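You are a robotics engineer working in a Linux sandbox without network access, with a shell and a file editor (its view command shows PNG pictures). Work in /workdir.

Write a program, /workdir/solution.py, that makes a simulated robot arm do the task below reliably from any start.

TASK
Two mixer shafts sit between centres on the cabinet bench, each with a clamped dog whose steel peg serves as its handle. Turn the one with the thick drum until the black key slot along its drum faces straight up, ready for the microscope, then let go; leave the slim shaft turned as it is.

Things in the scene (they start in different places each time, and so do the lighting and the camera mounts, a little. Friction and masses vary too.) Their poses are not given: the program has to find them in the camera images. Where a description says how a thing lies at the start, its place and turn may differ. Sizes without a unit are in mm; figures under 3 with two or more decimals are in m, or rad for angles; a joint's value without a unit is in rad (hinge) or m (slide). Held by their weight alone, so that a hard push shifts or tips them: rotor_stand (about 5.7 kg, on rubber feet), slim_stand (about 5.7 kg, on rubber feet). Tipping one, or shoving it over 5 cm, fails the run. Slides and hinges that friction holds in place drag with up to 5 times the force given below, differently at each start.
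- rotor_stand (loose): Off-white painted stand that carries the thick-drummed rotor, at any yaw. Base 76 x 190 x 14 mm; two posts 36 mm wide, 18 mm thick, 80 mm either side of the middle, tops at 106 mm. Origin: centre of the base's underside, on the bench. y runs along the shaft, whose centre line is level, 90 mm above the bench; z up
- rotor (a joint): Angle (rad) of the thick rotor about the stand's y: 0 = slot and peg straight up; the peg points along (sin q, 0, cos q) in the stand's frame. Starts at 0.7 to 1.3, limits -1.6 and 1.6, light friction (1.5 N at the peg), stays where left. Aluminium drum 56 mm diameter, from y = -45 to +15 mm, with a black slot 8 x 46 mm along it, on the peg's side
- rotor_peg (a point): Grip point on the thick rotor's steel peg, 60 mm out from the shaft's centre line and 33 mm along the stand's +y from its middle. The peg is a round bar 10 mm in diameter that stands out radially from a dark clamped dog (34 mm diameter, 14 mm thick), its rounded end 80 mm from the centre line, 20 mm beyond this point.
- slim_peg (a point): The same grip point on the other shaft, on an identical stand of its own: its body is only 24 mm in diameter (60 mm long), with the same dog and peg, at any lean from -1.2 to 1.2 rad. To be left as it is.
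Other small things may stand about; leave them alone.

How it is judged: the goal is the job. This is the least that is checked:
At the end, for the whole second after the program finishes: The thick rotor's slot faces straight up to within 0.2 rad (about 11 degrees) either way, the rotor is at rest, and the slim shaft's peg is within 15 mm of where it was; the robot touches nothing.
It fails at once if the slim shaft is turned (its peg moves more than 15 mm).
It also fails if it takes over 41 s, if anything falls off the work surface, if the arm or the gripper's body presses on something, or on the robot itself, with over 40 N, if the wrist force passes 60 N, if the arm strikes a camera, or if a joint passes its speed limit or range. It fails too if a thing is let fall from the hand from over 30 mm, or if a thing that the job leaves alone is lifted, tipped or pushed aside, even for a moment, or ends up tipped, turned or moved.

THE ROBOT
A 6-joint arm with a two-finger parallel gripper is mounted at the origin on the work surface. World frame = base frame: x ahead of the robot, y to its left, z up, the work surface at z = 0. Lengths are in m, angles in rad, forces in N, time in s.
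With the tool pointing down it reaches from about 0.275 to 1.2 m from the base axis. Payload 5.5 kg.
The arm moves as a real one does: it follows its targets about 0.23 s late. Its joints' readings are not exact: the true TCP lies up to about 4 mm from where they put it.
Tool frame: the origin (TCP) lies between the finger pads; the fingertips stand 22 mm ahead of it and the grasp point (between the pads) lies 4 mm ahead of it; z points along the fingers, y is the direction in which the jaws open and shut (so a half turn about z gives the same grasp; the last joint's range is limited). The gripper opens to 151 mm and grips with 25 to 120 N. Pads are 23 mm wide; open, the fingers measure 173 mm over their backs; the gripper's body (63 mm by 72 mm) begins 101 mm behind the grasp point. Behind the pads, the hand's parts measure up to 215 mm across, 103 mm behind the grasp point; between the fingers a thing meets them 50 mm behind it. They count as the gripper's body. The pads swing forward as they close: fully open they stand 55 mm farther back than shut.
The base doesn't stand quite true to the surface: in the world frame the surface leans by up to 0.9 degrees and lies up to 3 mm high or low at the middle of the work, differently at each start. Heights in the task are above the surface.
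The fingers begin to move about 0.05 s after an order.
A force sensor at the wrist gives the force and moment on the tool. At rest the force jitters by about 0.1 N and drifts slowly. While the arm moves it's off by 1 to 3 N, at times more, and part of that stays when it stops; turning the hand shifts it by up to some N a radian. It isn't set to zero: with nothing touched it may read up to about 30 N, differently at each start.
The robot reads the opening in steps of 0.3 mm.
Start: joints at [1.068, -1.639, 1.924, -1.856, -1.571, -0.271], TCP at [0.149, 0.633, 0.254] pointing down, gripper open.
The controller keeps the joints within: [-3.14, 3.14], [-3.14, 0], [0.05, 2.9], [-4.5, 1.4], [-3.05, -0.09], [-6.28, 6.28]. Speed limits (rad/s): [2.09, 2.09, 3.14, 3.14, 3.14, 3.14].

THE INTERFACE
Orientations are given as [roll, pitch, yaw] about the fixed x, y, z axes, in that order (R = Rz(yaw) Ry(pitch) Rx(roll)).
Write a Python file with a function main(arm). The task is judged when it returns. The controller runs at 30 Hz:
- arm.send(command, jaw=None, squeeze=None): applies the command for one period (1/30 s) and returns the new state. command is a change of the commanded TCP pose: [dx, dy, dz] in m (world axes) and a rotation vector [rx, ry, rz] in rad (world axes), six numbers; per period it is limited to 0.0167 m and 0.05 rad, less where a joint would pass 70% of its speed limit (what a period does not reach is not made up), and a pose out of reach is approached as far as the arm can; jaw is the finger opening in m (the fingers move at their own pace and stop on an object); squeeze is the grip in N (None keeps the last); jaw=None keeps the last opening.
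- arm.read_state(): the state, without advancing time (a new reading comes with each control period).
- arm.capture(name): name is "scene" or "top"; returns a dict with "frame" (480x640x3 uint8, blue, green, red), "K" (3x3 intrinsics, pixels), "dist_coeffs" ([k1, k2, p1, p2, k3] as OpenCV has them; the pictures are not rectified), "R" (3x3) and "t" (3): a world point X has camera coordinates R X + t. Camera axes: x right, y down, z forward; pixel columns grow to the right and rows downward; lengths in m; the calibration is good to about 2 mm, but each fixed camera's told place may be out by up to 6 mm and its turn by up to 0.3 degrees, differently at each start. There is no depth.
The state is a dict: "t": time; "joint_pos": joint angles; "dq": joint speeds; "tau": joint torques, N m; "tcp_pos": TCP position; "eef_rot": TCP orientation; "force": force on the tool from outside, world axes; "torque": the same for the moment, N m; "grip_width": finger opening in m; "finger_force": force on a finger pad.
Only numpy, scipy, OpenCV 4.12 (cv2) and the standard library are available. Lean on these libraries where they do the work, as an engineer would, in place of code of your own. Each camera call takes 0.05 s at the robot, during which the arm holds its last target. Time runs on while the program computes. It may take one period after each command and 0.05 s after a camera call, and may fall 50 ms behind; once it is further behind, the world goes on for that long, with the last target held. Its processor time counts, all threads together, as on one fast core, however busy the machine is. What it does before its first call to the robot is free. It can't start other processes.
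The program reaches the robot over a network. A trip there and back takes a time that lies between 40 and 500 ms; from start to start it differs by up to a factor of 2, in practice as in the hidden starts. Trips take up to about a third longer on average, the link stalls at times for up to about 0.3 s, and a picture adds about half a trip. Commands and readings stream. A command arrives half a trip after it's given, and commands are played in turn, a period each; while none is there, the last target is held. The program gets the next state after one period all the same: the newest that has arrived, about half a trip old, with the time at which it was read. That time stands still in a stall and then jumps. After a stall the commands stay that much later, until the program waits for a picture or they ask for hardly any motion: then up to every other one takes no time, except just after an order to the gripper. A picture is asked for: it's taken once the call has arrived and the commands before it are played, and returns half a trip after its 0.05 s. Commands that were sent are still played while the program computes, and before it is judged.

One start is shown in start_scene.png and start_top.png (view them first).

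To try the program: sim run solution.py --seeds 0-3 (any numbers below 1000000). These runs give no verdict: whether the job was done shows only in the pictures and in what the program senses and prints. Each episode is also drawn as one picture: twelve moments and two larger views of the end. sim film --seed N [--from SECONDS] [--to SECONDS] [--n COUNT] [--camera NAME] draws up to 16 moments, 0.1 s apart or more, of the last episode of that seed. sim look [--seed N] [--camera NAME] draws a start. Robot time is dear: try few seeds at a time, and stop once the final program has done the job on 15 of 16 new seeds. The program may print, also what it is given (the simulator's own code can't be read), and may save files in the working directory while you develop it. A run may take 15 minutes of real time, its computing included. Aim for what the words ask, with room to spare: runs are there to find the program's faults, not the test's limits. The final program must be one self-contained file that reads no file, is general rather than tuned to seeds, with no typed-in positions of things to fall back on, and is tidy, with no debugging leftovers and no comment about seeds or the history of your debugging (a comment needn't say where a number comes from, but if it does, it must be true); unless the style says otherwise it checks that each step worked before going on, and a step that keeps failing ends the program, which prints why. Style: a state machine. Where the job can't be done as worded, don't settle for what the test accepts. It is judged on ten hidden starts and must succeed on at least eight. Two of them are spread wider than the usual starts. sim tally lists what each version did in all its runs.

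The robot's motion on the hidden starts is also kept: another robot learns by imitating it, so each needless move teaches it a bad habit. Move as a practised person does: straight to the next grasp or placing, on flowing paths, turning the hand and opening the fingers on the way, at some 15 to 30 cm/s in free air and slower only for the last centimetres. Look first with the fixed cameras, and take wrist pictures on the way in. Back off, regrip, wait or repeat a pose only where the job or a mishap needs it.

View /workdir/start_scene.png

View /workdir/start_top.png

```bash
cd /workdir; ls -la; sim --help; nproc; python3 -c "import cv2,scipy;print(cv2.__version__,scipy.__version__)"
```

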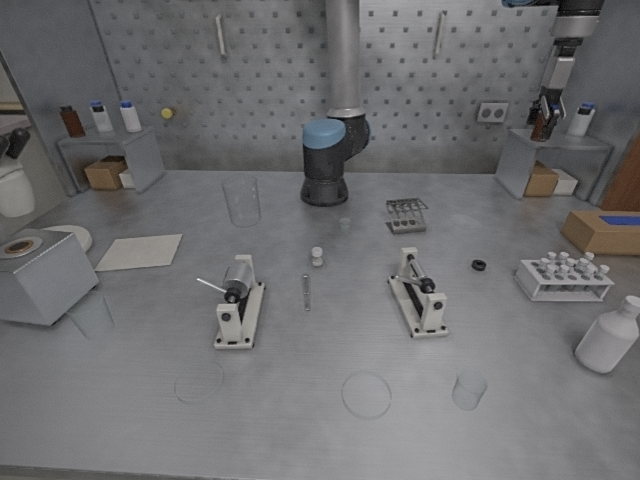

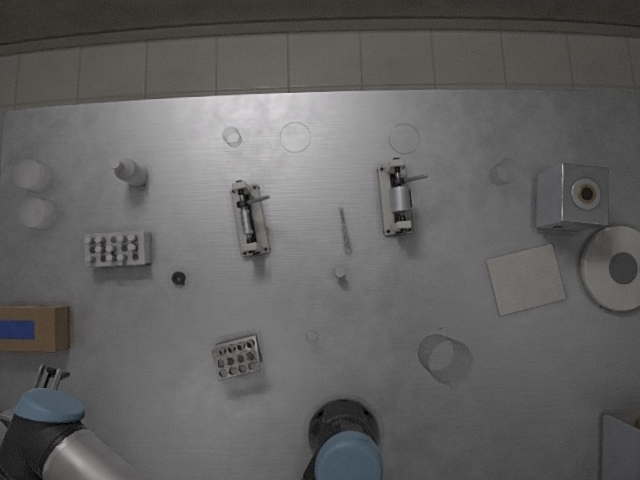

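```text
total 752
drwxr-xr-x  3 agent agent   4096 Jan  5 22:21 .
drwxr-xr-x 23 root  root    4096 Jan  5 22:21 ..
drwxr-xr-x  2 agent agent   4096 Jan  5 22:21 pics
-rw-r--r--  1 agent agent 384187 Jan  1  1970 start_scene.png
-rw-r--r--  1 agent agent 370090 Jan  1  1970 start_top.png
usage: sim [-h] {run,look,film,tally} ...

positional arguments:
  {run,look,film,tally}

options:
  -h, --help            show this help message and exit
4
4.12.0 1.16.1
```

```bash
cd /workdir; for c in run look film tally; do sim $c --help; done; ls pics
cat > cap.py <<'E'
import numpy as np, pickle, os
def main(arm):
    s=arm.read_state()
    d={'state':s}
    for n in ('scene','top'):
        d[n]=[arm.capture(n) for i in range(2)]
    print(arm.read_state())
    for n in ('scene','top'):
        print({k:v for k,v in d[n][0].items() if k!='frame'})
    os.makedirs('data',exist_ok=True)
    tag=int(abs(d['top'][0]['t'][0])*1e9)%1000000
    print('tag',tag)
    pickle.dump(d,open('data/%06d.pkl'%tag,'wb'))
E
sim run cap.py --seeds 0-1
```

```text
usage: sim run [-h] [--seeds SEEDS] [--film] program

positional arguments:
  program

options:
  -h, --help     show this help message and exit
  --seeds SEEDS
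  --film
usage: sim look [-h] [--seed SEED] [--camera CAMERA]

options:
  -h, --help       show this help message and exit
  --seed SEED
  --camera CAMERA
usage: sim film [-h] [--seed SEED] [--from START] [--to STOP] [--n N]
                [--camera CAMERA]

options:
  -h, --help       show this help message and exit
  --seed SEED
  --from START
  --to STOP
  --n N
  --camera CAMERA
usage: sim tally [-h] [program]

positional arguments:
  program

options:
  -h, --help  show this help message and exit
seed 0: ran (1.97 s)
  peaks (forces smoothed over 0.04 s; joint_speed as a share of its limit): {'wrist_N': 0.04, 'joint_speed': 0.0}
  printed:
    {'t': 0.625, 'joint_pos': array([ 1.0680197 , -1.63869746,  1.92422404, -1.85629453, -1.57082782,
           -0.27102649]), 'dq': array([ 0.00017681,  0.00313072, -0.00192763, -0.0018183 , -0.00108289,
           -0.00127304]), 'tau': array([ 5.44489453e-02, -4.14028540e+01, -4.70315567e+01, -4.49927143e+00,
           -6.48806709e-03, -6.44661404e-03]), 'tcp_pos': array([0.14932284, 0.63261462, 0.25399257]), 'eef_rot': array([3.14156990e+00, 3.57717368e-05, 1.33904619e+00]), 'force': array([ 2.22087498,  4.21093048, -7.07884614]), 'torque': array([ 0.09224617, -0.14034342, -0.05231767]), 'finger_force': 0.0, 'grip_width': 0.150887}
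    {'K': array([[318.49075719,   0.        , 322.12369296],
           [  0.        , 318.49075719, 240.49044152],
           [  0.        ,   0.        ,   1.        ]]), 'dist_coeffs': array([-0.00350364,  0.        ,  0.        ,  0.        ,  0.        ]), 'R': array([[-1.09753263e-02,  9.99830181e-01,  1.48037685e-02],
           [ 5.96970899e-01,  1.84284603e-02, -8.02051206e-01],
           [-8.02187813e-01,  3.46453068e-05, -5.97071780e-01]]), 't': array([-0.03433675, -0.21488319,  1.24761903])}
    {'K': array([[467.68978983,   0.        , 316.95450717],
           [  0.        , 467.68978983, 237.68726184],
           [  0.        ,   0.        ,   1.        ]]), 'dist_coeffs': array([-0.12358457,  0.        ,  0.        ,  0.        ,  0.        ]), 'R': array([[-0.00734875, -0.99995349, -0.00624643],
           [-0.99597849,  0.00787703, -0.08924569],
           [ 0.08929074,  0.00556547, -0.99599006]]), 't': array([0.02854525, 0.52340318, 1.2079561 ])}
    tag 545252
seed 1: ran (1.87 s)
  peaks (forces smoothed over 0.04 s; joint_speed as a share of its limit): {'wrist_N': 0.02, 'joint_speed': 0.0}
  printed:
    {'t': 0.5333, 'joint_pos': array([ 1.06798951, -1.63871566,  1.9242078 , -1.8562992 , -1.57082156,
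           -0.27098716]), 'dq': array([ 0.00256746, -0.0018514 , -0.00250664,  0.00134786, -0.0026978 ,
            0.00080014]), 'tau': array([-6.72647870e-01, -4.02523206e+01, -4.72443592e+01, -4.53996430e+00,
           -2.83387920e-02, -3.78072466e-03]), 'tcp_pos': array([0.14934428, 0.6326193 , 0.25401537]), 'eef_rot': array([ 3.14156547e+00, -3.57974498e-06,  1.33897668e+00]), 'force': array([ 0.46349148, -4.05223467, -1.86417863]), 'torque': array([-0.03582316,  0.01027655, -0.05783987]), 'finger_force': 0.0, 'grip_width': 0.150887}
    {'K': array([[318.49075719,   0.        , 322.12369296],
           [  0.        , 318.49075719, 240.49044152],
           [  0.        ,   0.        ,   1.        ]]), 'dist_coeffs': array([-0.00350364,  0.        ,  0.        ,  0.        ,  0.        ]), 'R': array([[ 0.03711803,  0.99929633,  0.00539349],
           [ 0.55687684, -0.01620262, -0.83043703],
           [-0.82976529,  0.0338277 , -0.55708639]]), 't': array([-0.06487197, -0.19695345,  1.23680877])}
    {'K': array([[467.68978983,   0.        , 316.95450717],
           [  0.        , 467.68978983, 237.68726184],
           [  0.        ,   0.        ,   1.        ]]), 'dist_coeffs': array([-0.12358457,  0.        ,  0.        ,  0.        ,  0.        ]), 'R': array([[-2.04547596e-02, -9.99790676e-01, -4.54971327e-04],
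           [-9.96103517e-01,  2.04183666e-02, -8.57955301e-02],
           [ 8.57868608e-02, -1.30172841e-03, -9.96312662e-01]]), 't': array([0.04840355, 0.51728785, 1.23043412])}
    tag 403554
2 run
```

```bash
cd /workdir; sim run cap.py --seeds 2-11 | grep -E "^seed|tag"; ls data pics; sim look --seed 3; sim tally
```

```text
seed 2: ran (1.92 s)
    tag 547839
seed 3: ran (1.82 s)
    tag 850459
seed 4: ran (1.79 s)
    tag 334332
seed 5: ran (2.07 s)
    tag 522847
seed 6: ran (1.87 s)
    tag 502788
seed 7: ran (2.05 s)
    tag 832085
seed 8: ran (1.98 s)
    tag 83079
seed 9: ran (1.93 s)
    tag 212490
seed 10: ran (2.06 s)
    tag 512792
seed 11: ran (1.98 s)
    tag 783709
data:
083079.pkl
212490.pkl
334332.pkl
403554.pkl
502788.pkl
512792.pkl
522847.pkl
545252.pkl
547839.pkl
783709.pkl
832085.pkl
850459.pkl

pics:
picture: /workdir/pics/look_1.png
version 1, cap.py: 12 runs, on seeds 0-11; peak wrist force 0 N, highest fall 0 mm, largest shift of a thing to be left alone 0 mm
The program as it stands hasn't run.
```

```bash
cd /workdir; i=0; for t in 545252 403554 547839 850459 334332 522847 502788 832085 083079 212490 512792 783709; do mv data/$t.pkl data/s$i.pkl; i=$((i+1)); done
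cat > mont.py <<'E'
import pickle,cv2,numpy as np
D=[pickle.load(open(f'data/s{i}.pkl','rb')) for i in range(12)]
for n in('top','scene'):
    f=[d[n][0]['frame'] for d in D]
    cv2.imwrite(f'pics/m_{n}.png',np.vstack([np.hstack(f[i:i+3]) for i in range(0,12,3)]))
E
python3 mont.py
```

View /workdir/pics/m_top.png

View /workdir/pics/m_scene.png

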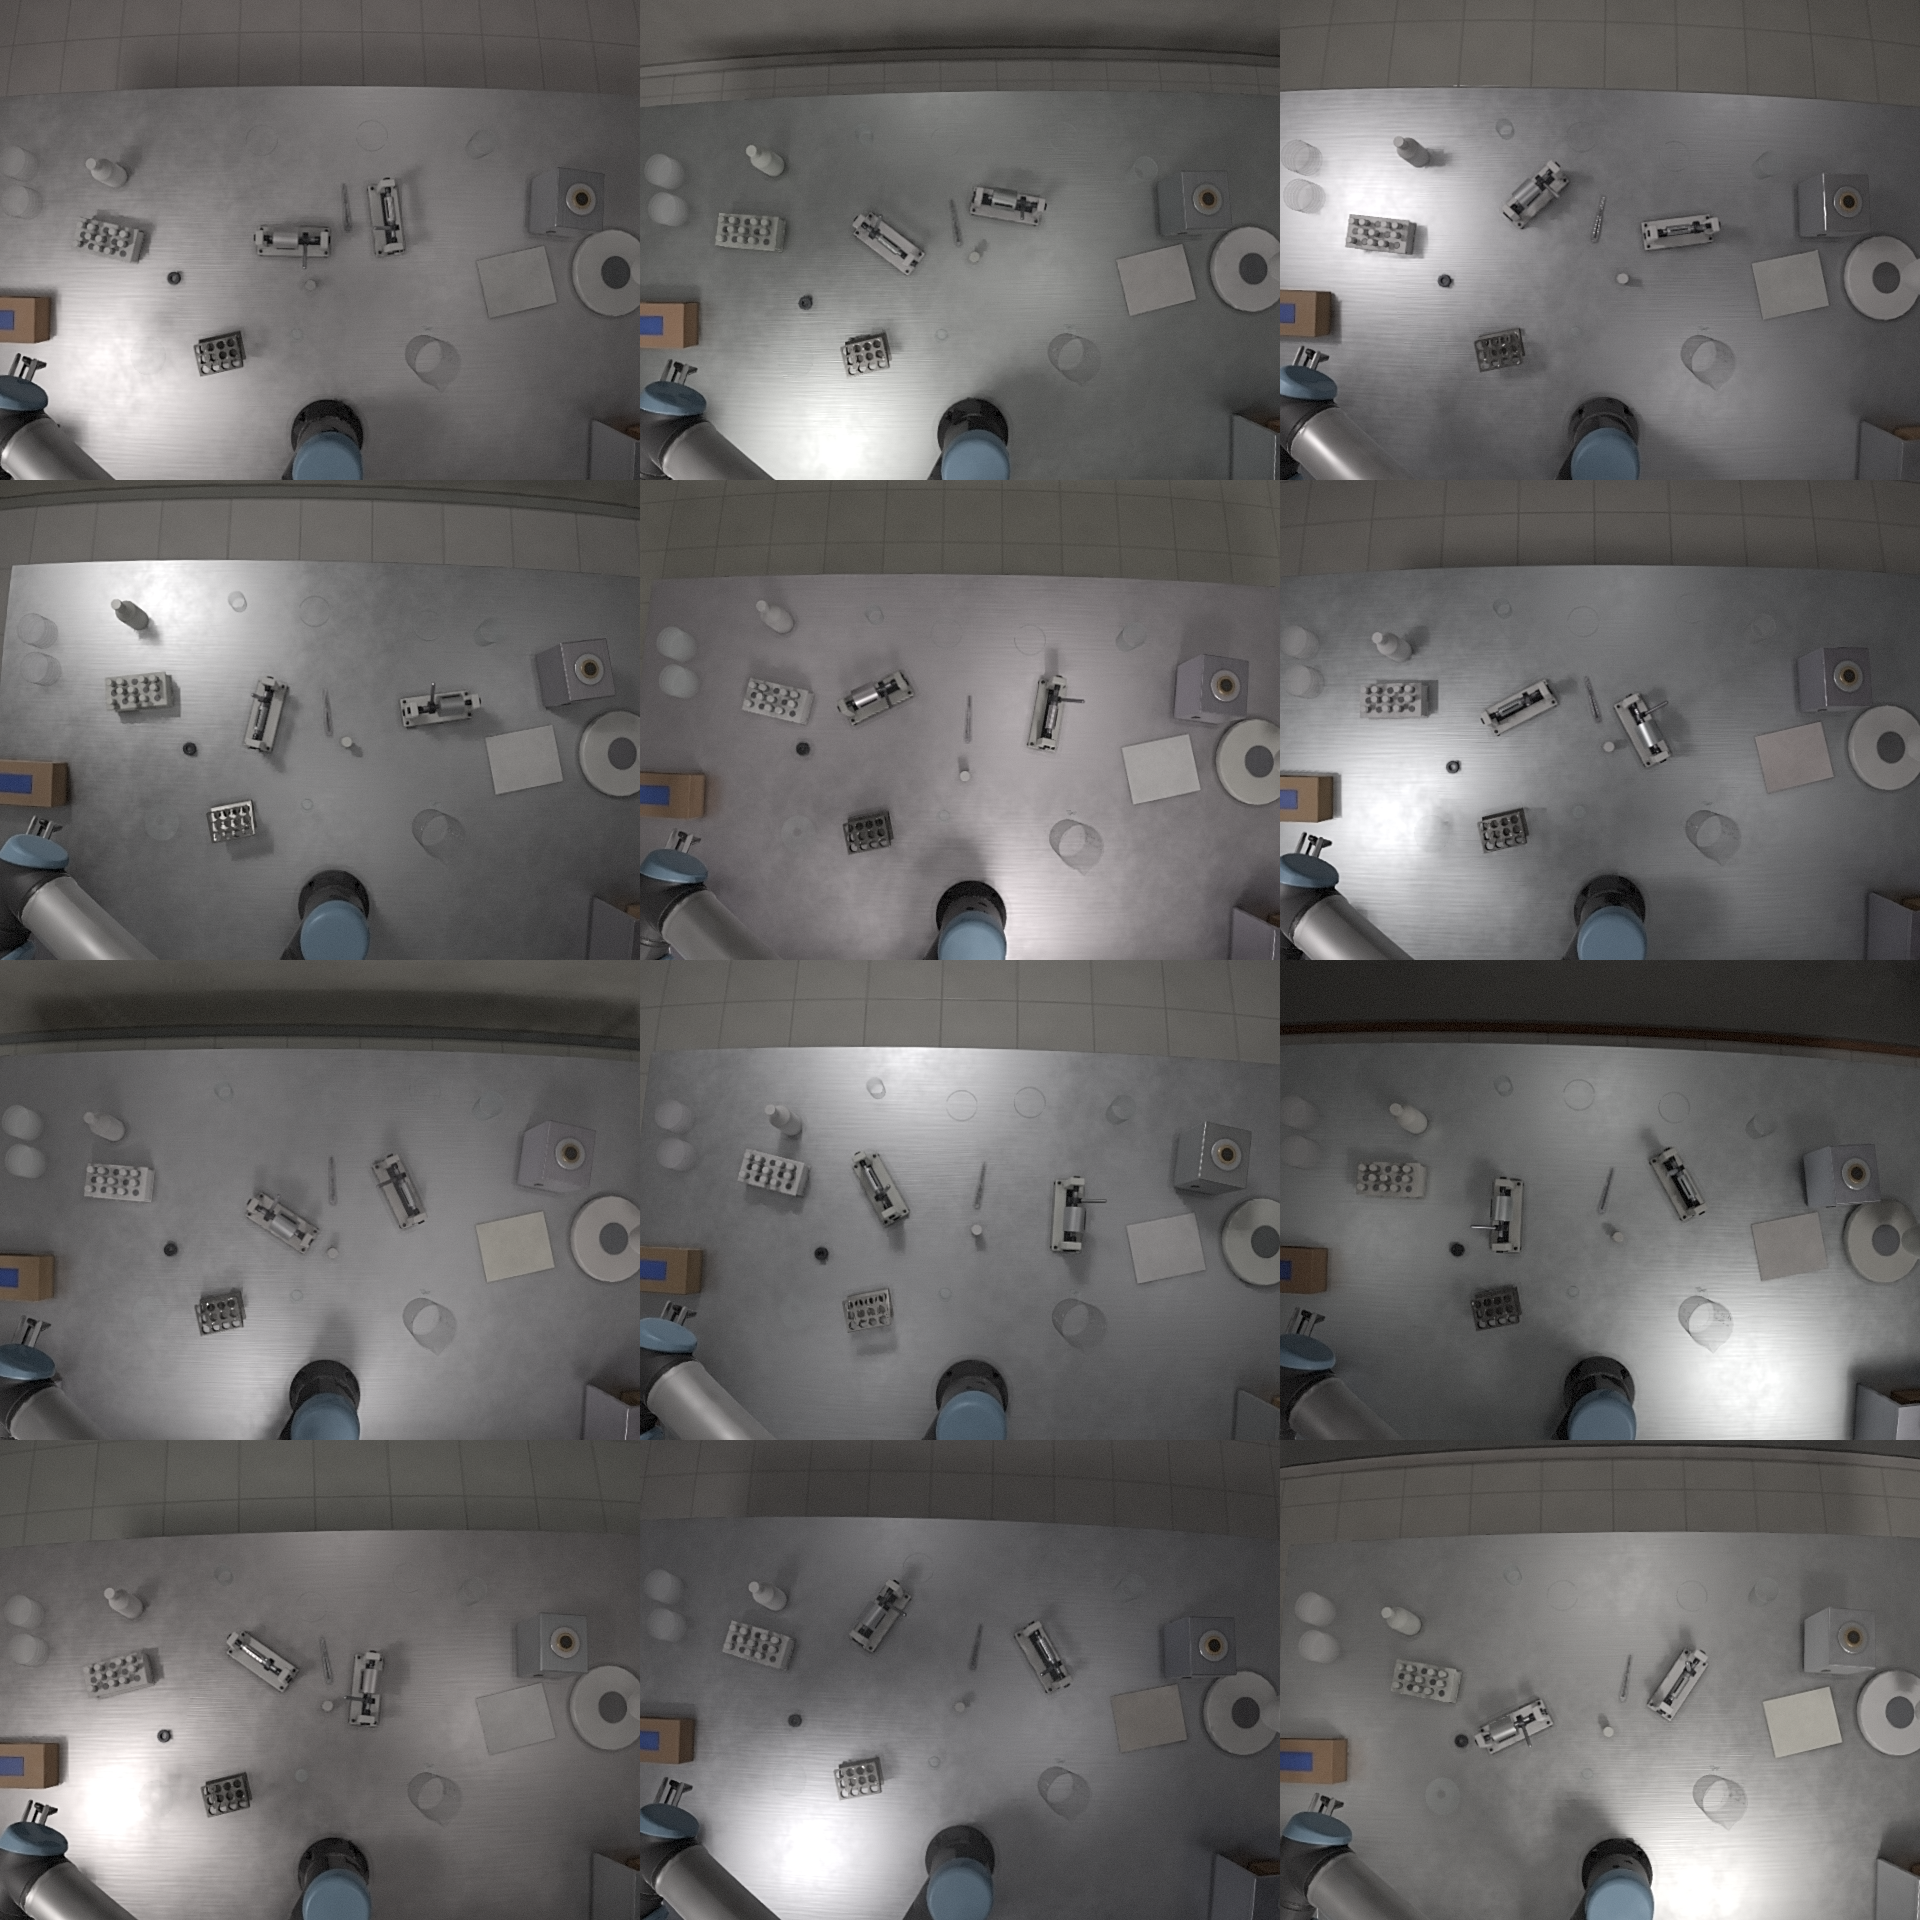

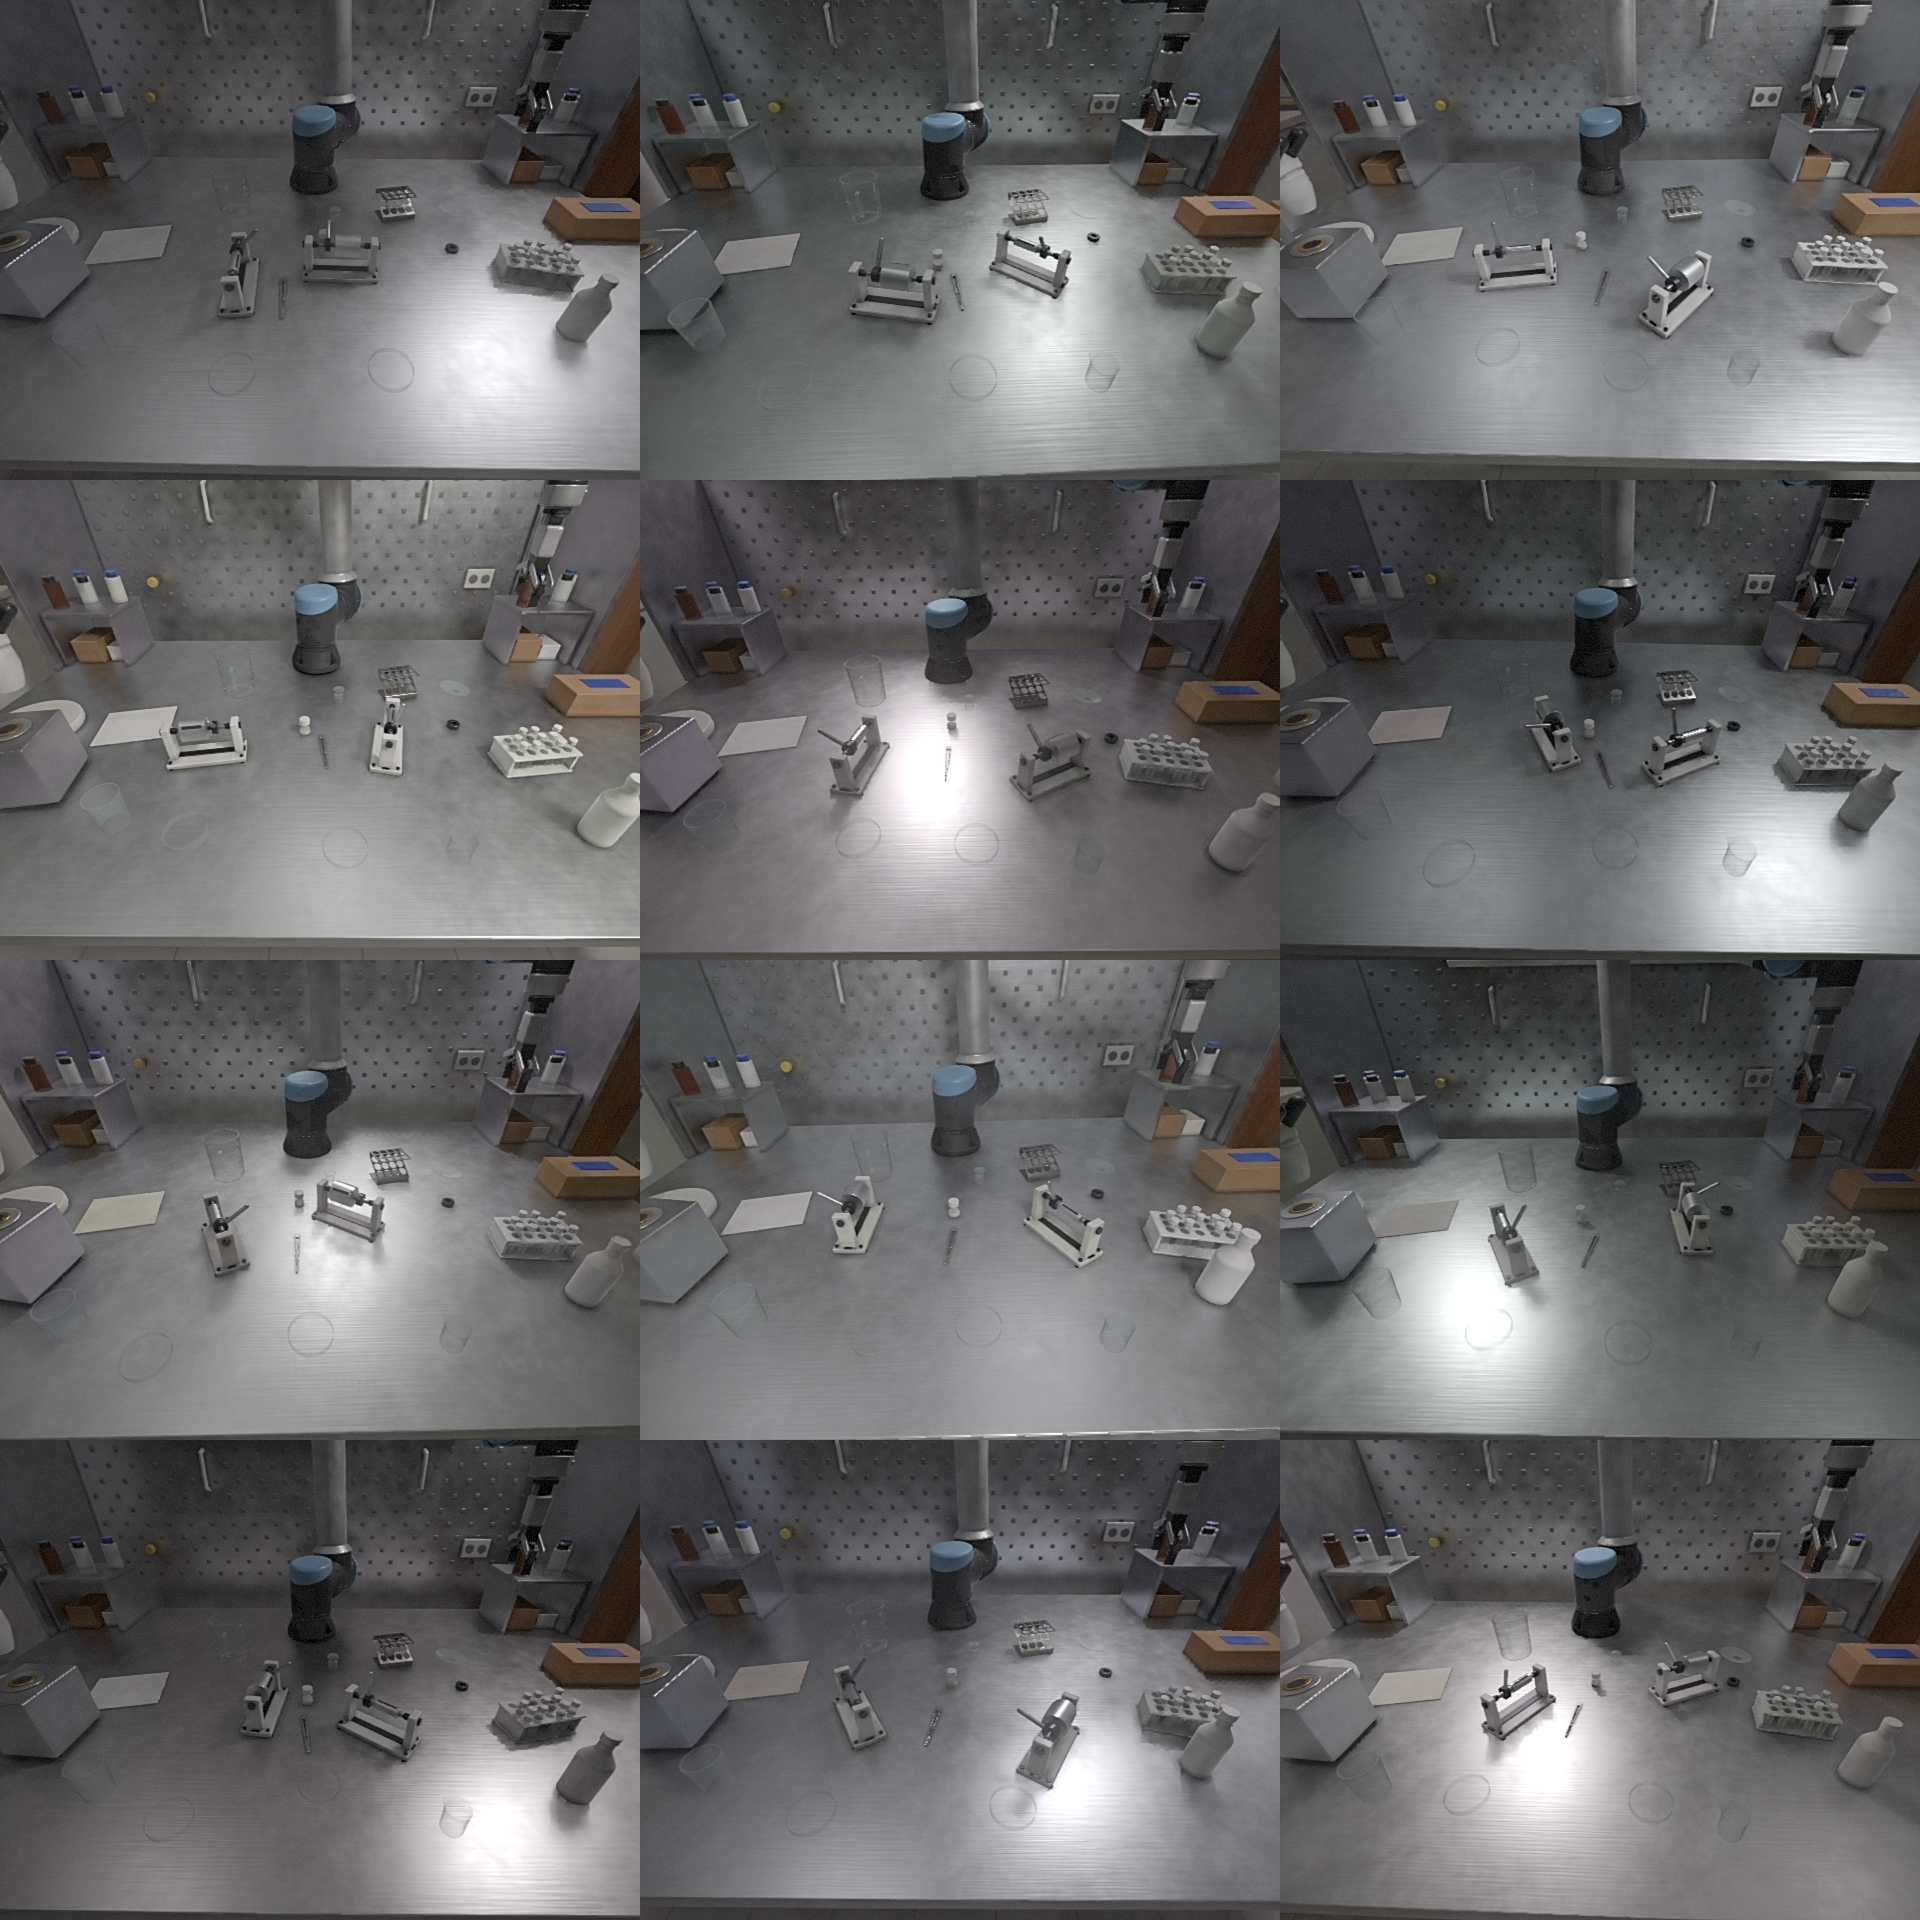

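```bash
cd /workdir; cat > zoom.py <<'E'
import pickle,cv2,numpy as np
L=[(0,'top',293,242),(0,'scene',342,255),(1,'top',368,205),(1,'scene',255,285),(2,'top',256,195),(2,'scene',398,292),(7,'top',432,254),(7,'scene',215,255),(7,'top',240,228),(7,'scene',423,262),(3,'top',440,228),(3,'scene',205,262)]
o=[]
for s,n,x,y in L:
    d=pickle.load(open(f'data/s{s}.pkl','rb'))
    f=np.mean([c['frame'] for c in d[n]],0)[y-55:y+55,x-55:x+55]
    f=np.clip(f*255/np.percentile(f,99.5),0,255).astype(np.uint8)
    o.append(cv2.resize(f,None,fx=4.5,fy=4.5,interpolation=cv2.INTER_CUBIC))
    print(np.std(d[n][0]['frame'].astype(float)-d[n][1]['frame']))
cv2.imwrite('pics/z.png',np.vstack([np.hstack(o[i:i+4]) for i in range(0,12,4)]))
E
python3 zoom.py
```

View /workdir/pics/z.png

```text
2.821626711983308
3.2727694519446975
2.9282476141006915
3.132640485724572
2.8156037261755498
2.8258364507863654
2.808323282731331
2.683568805521956
2.808323282731331
2.683568805521956
2.8985107877346796
2.6229889273281835
```

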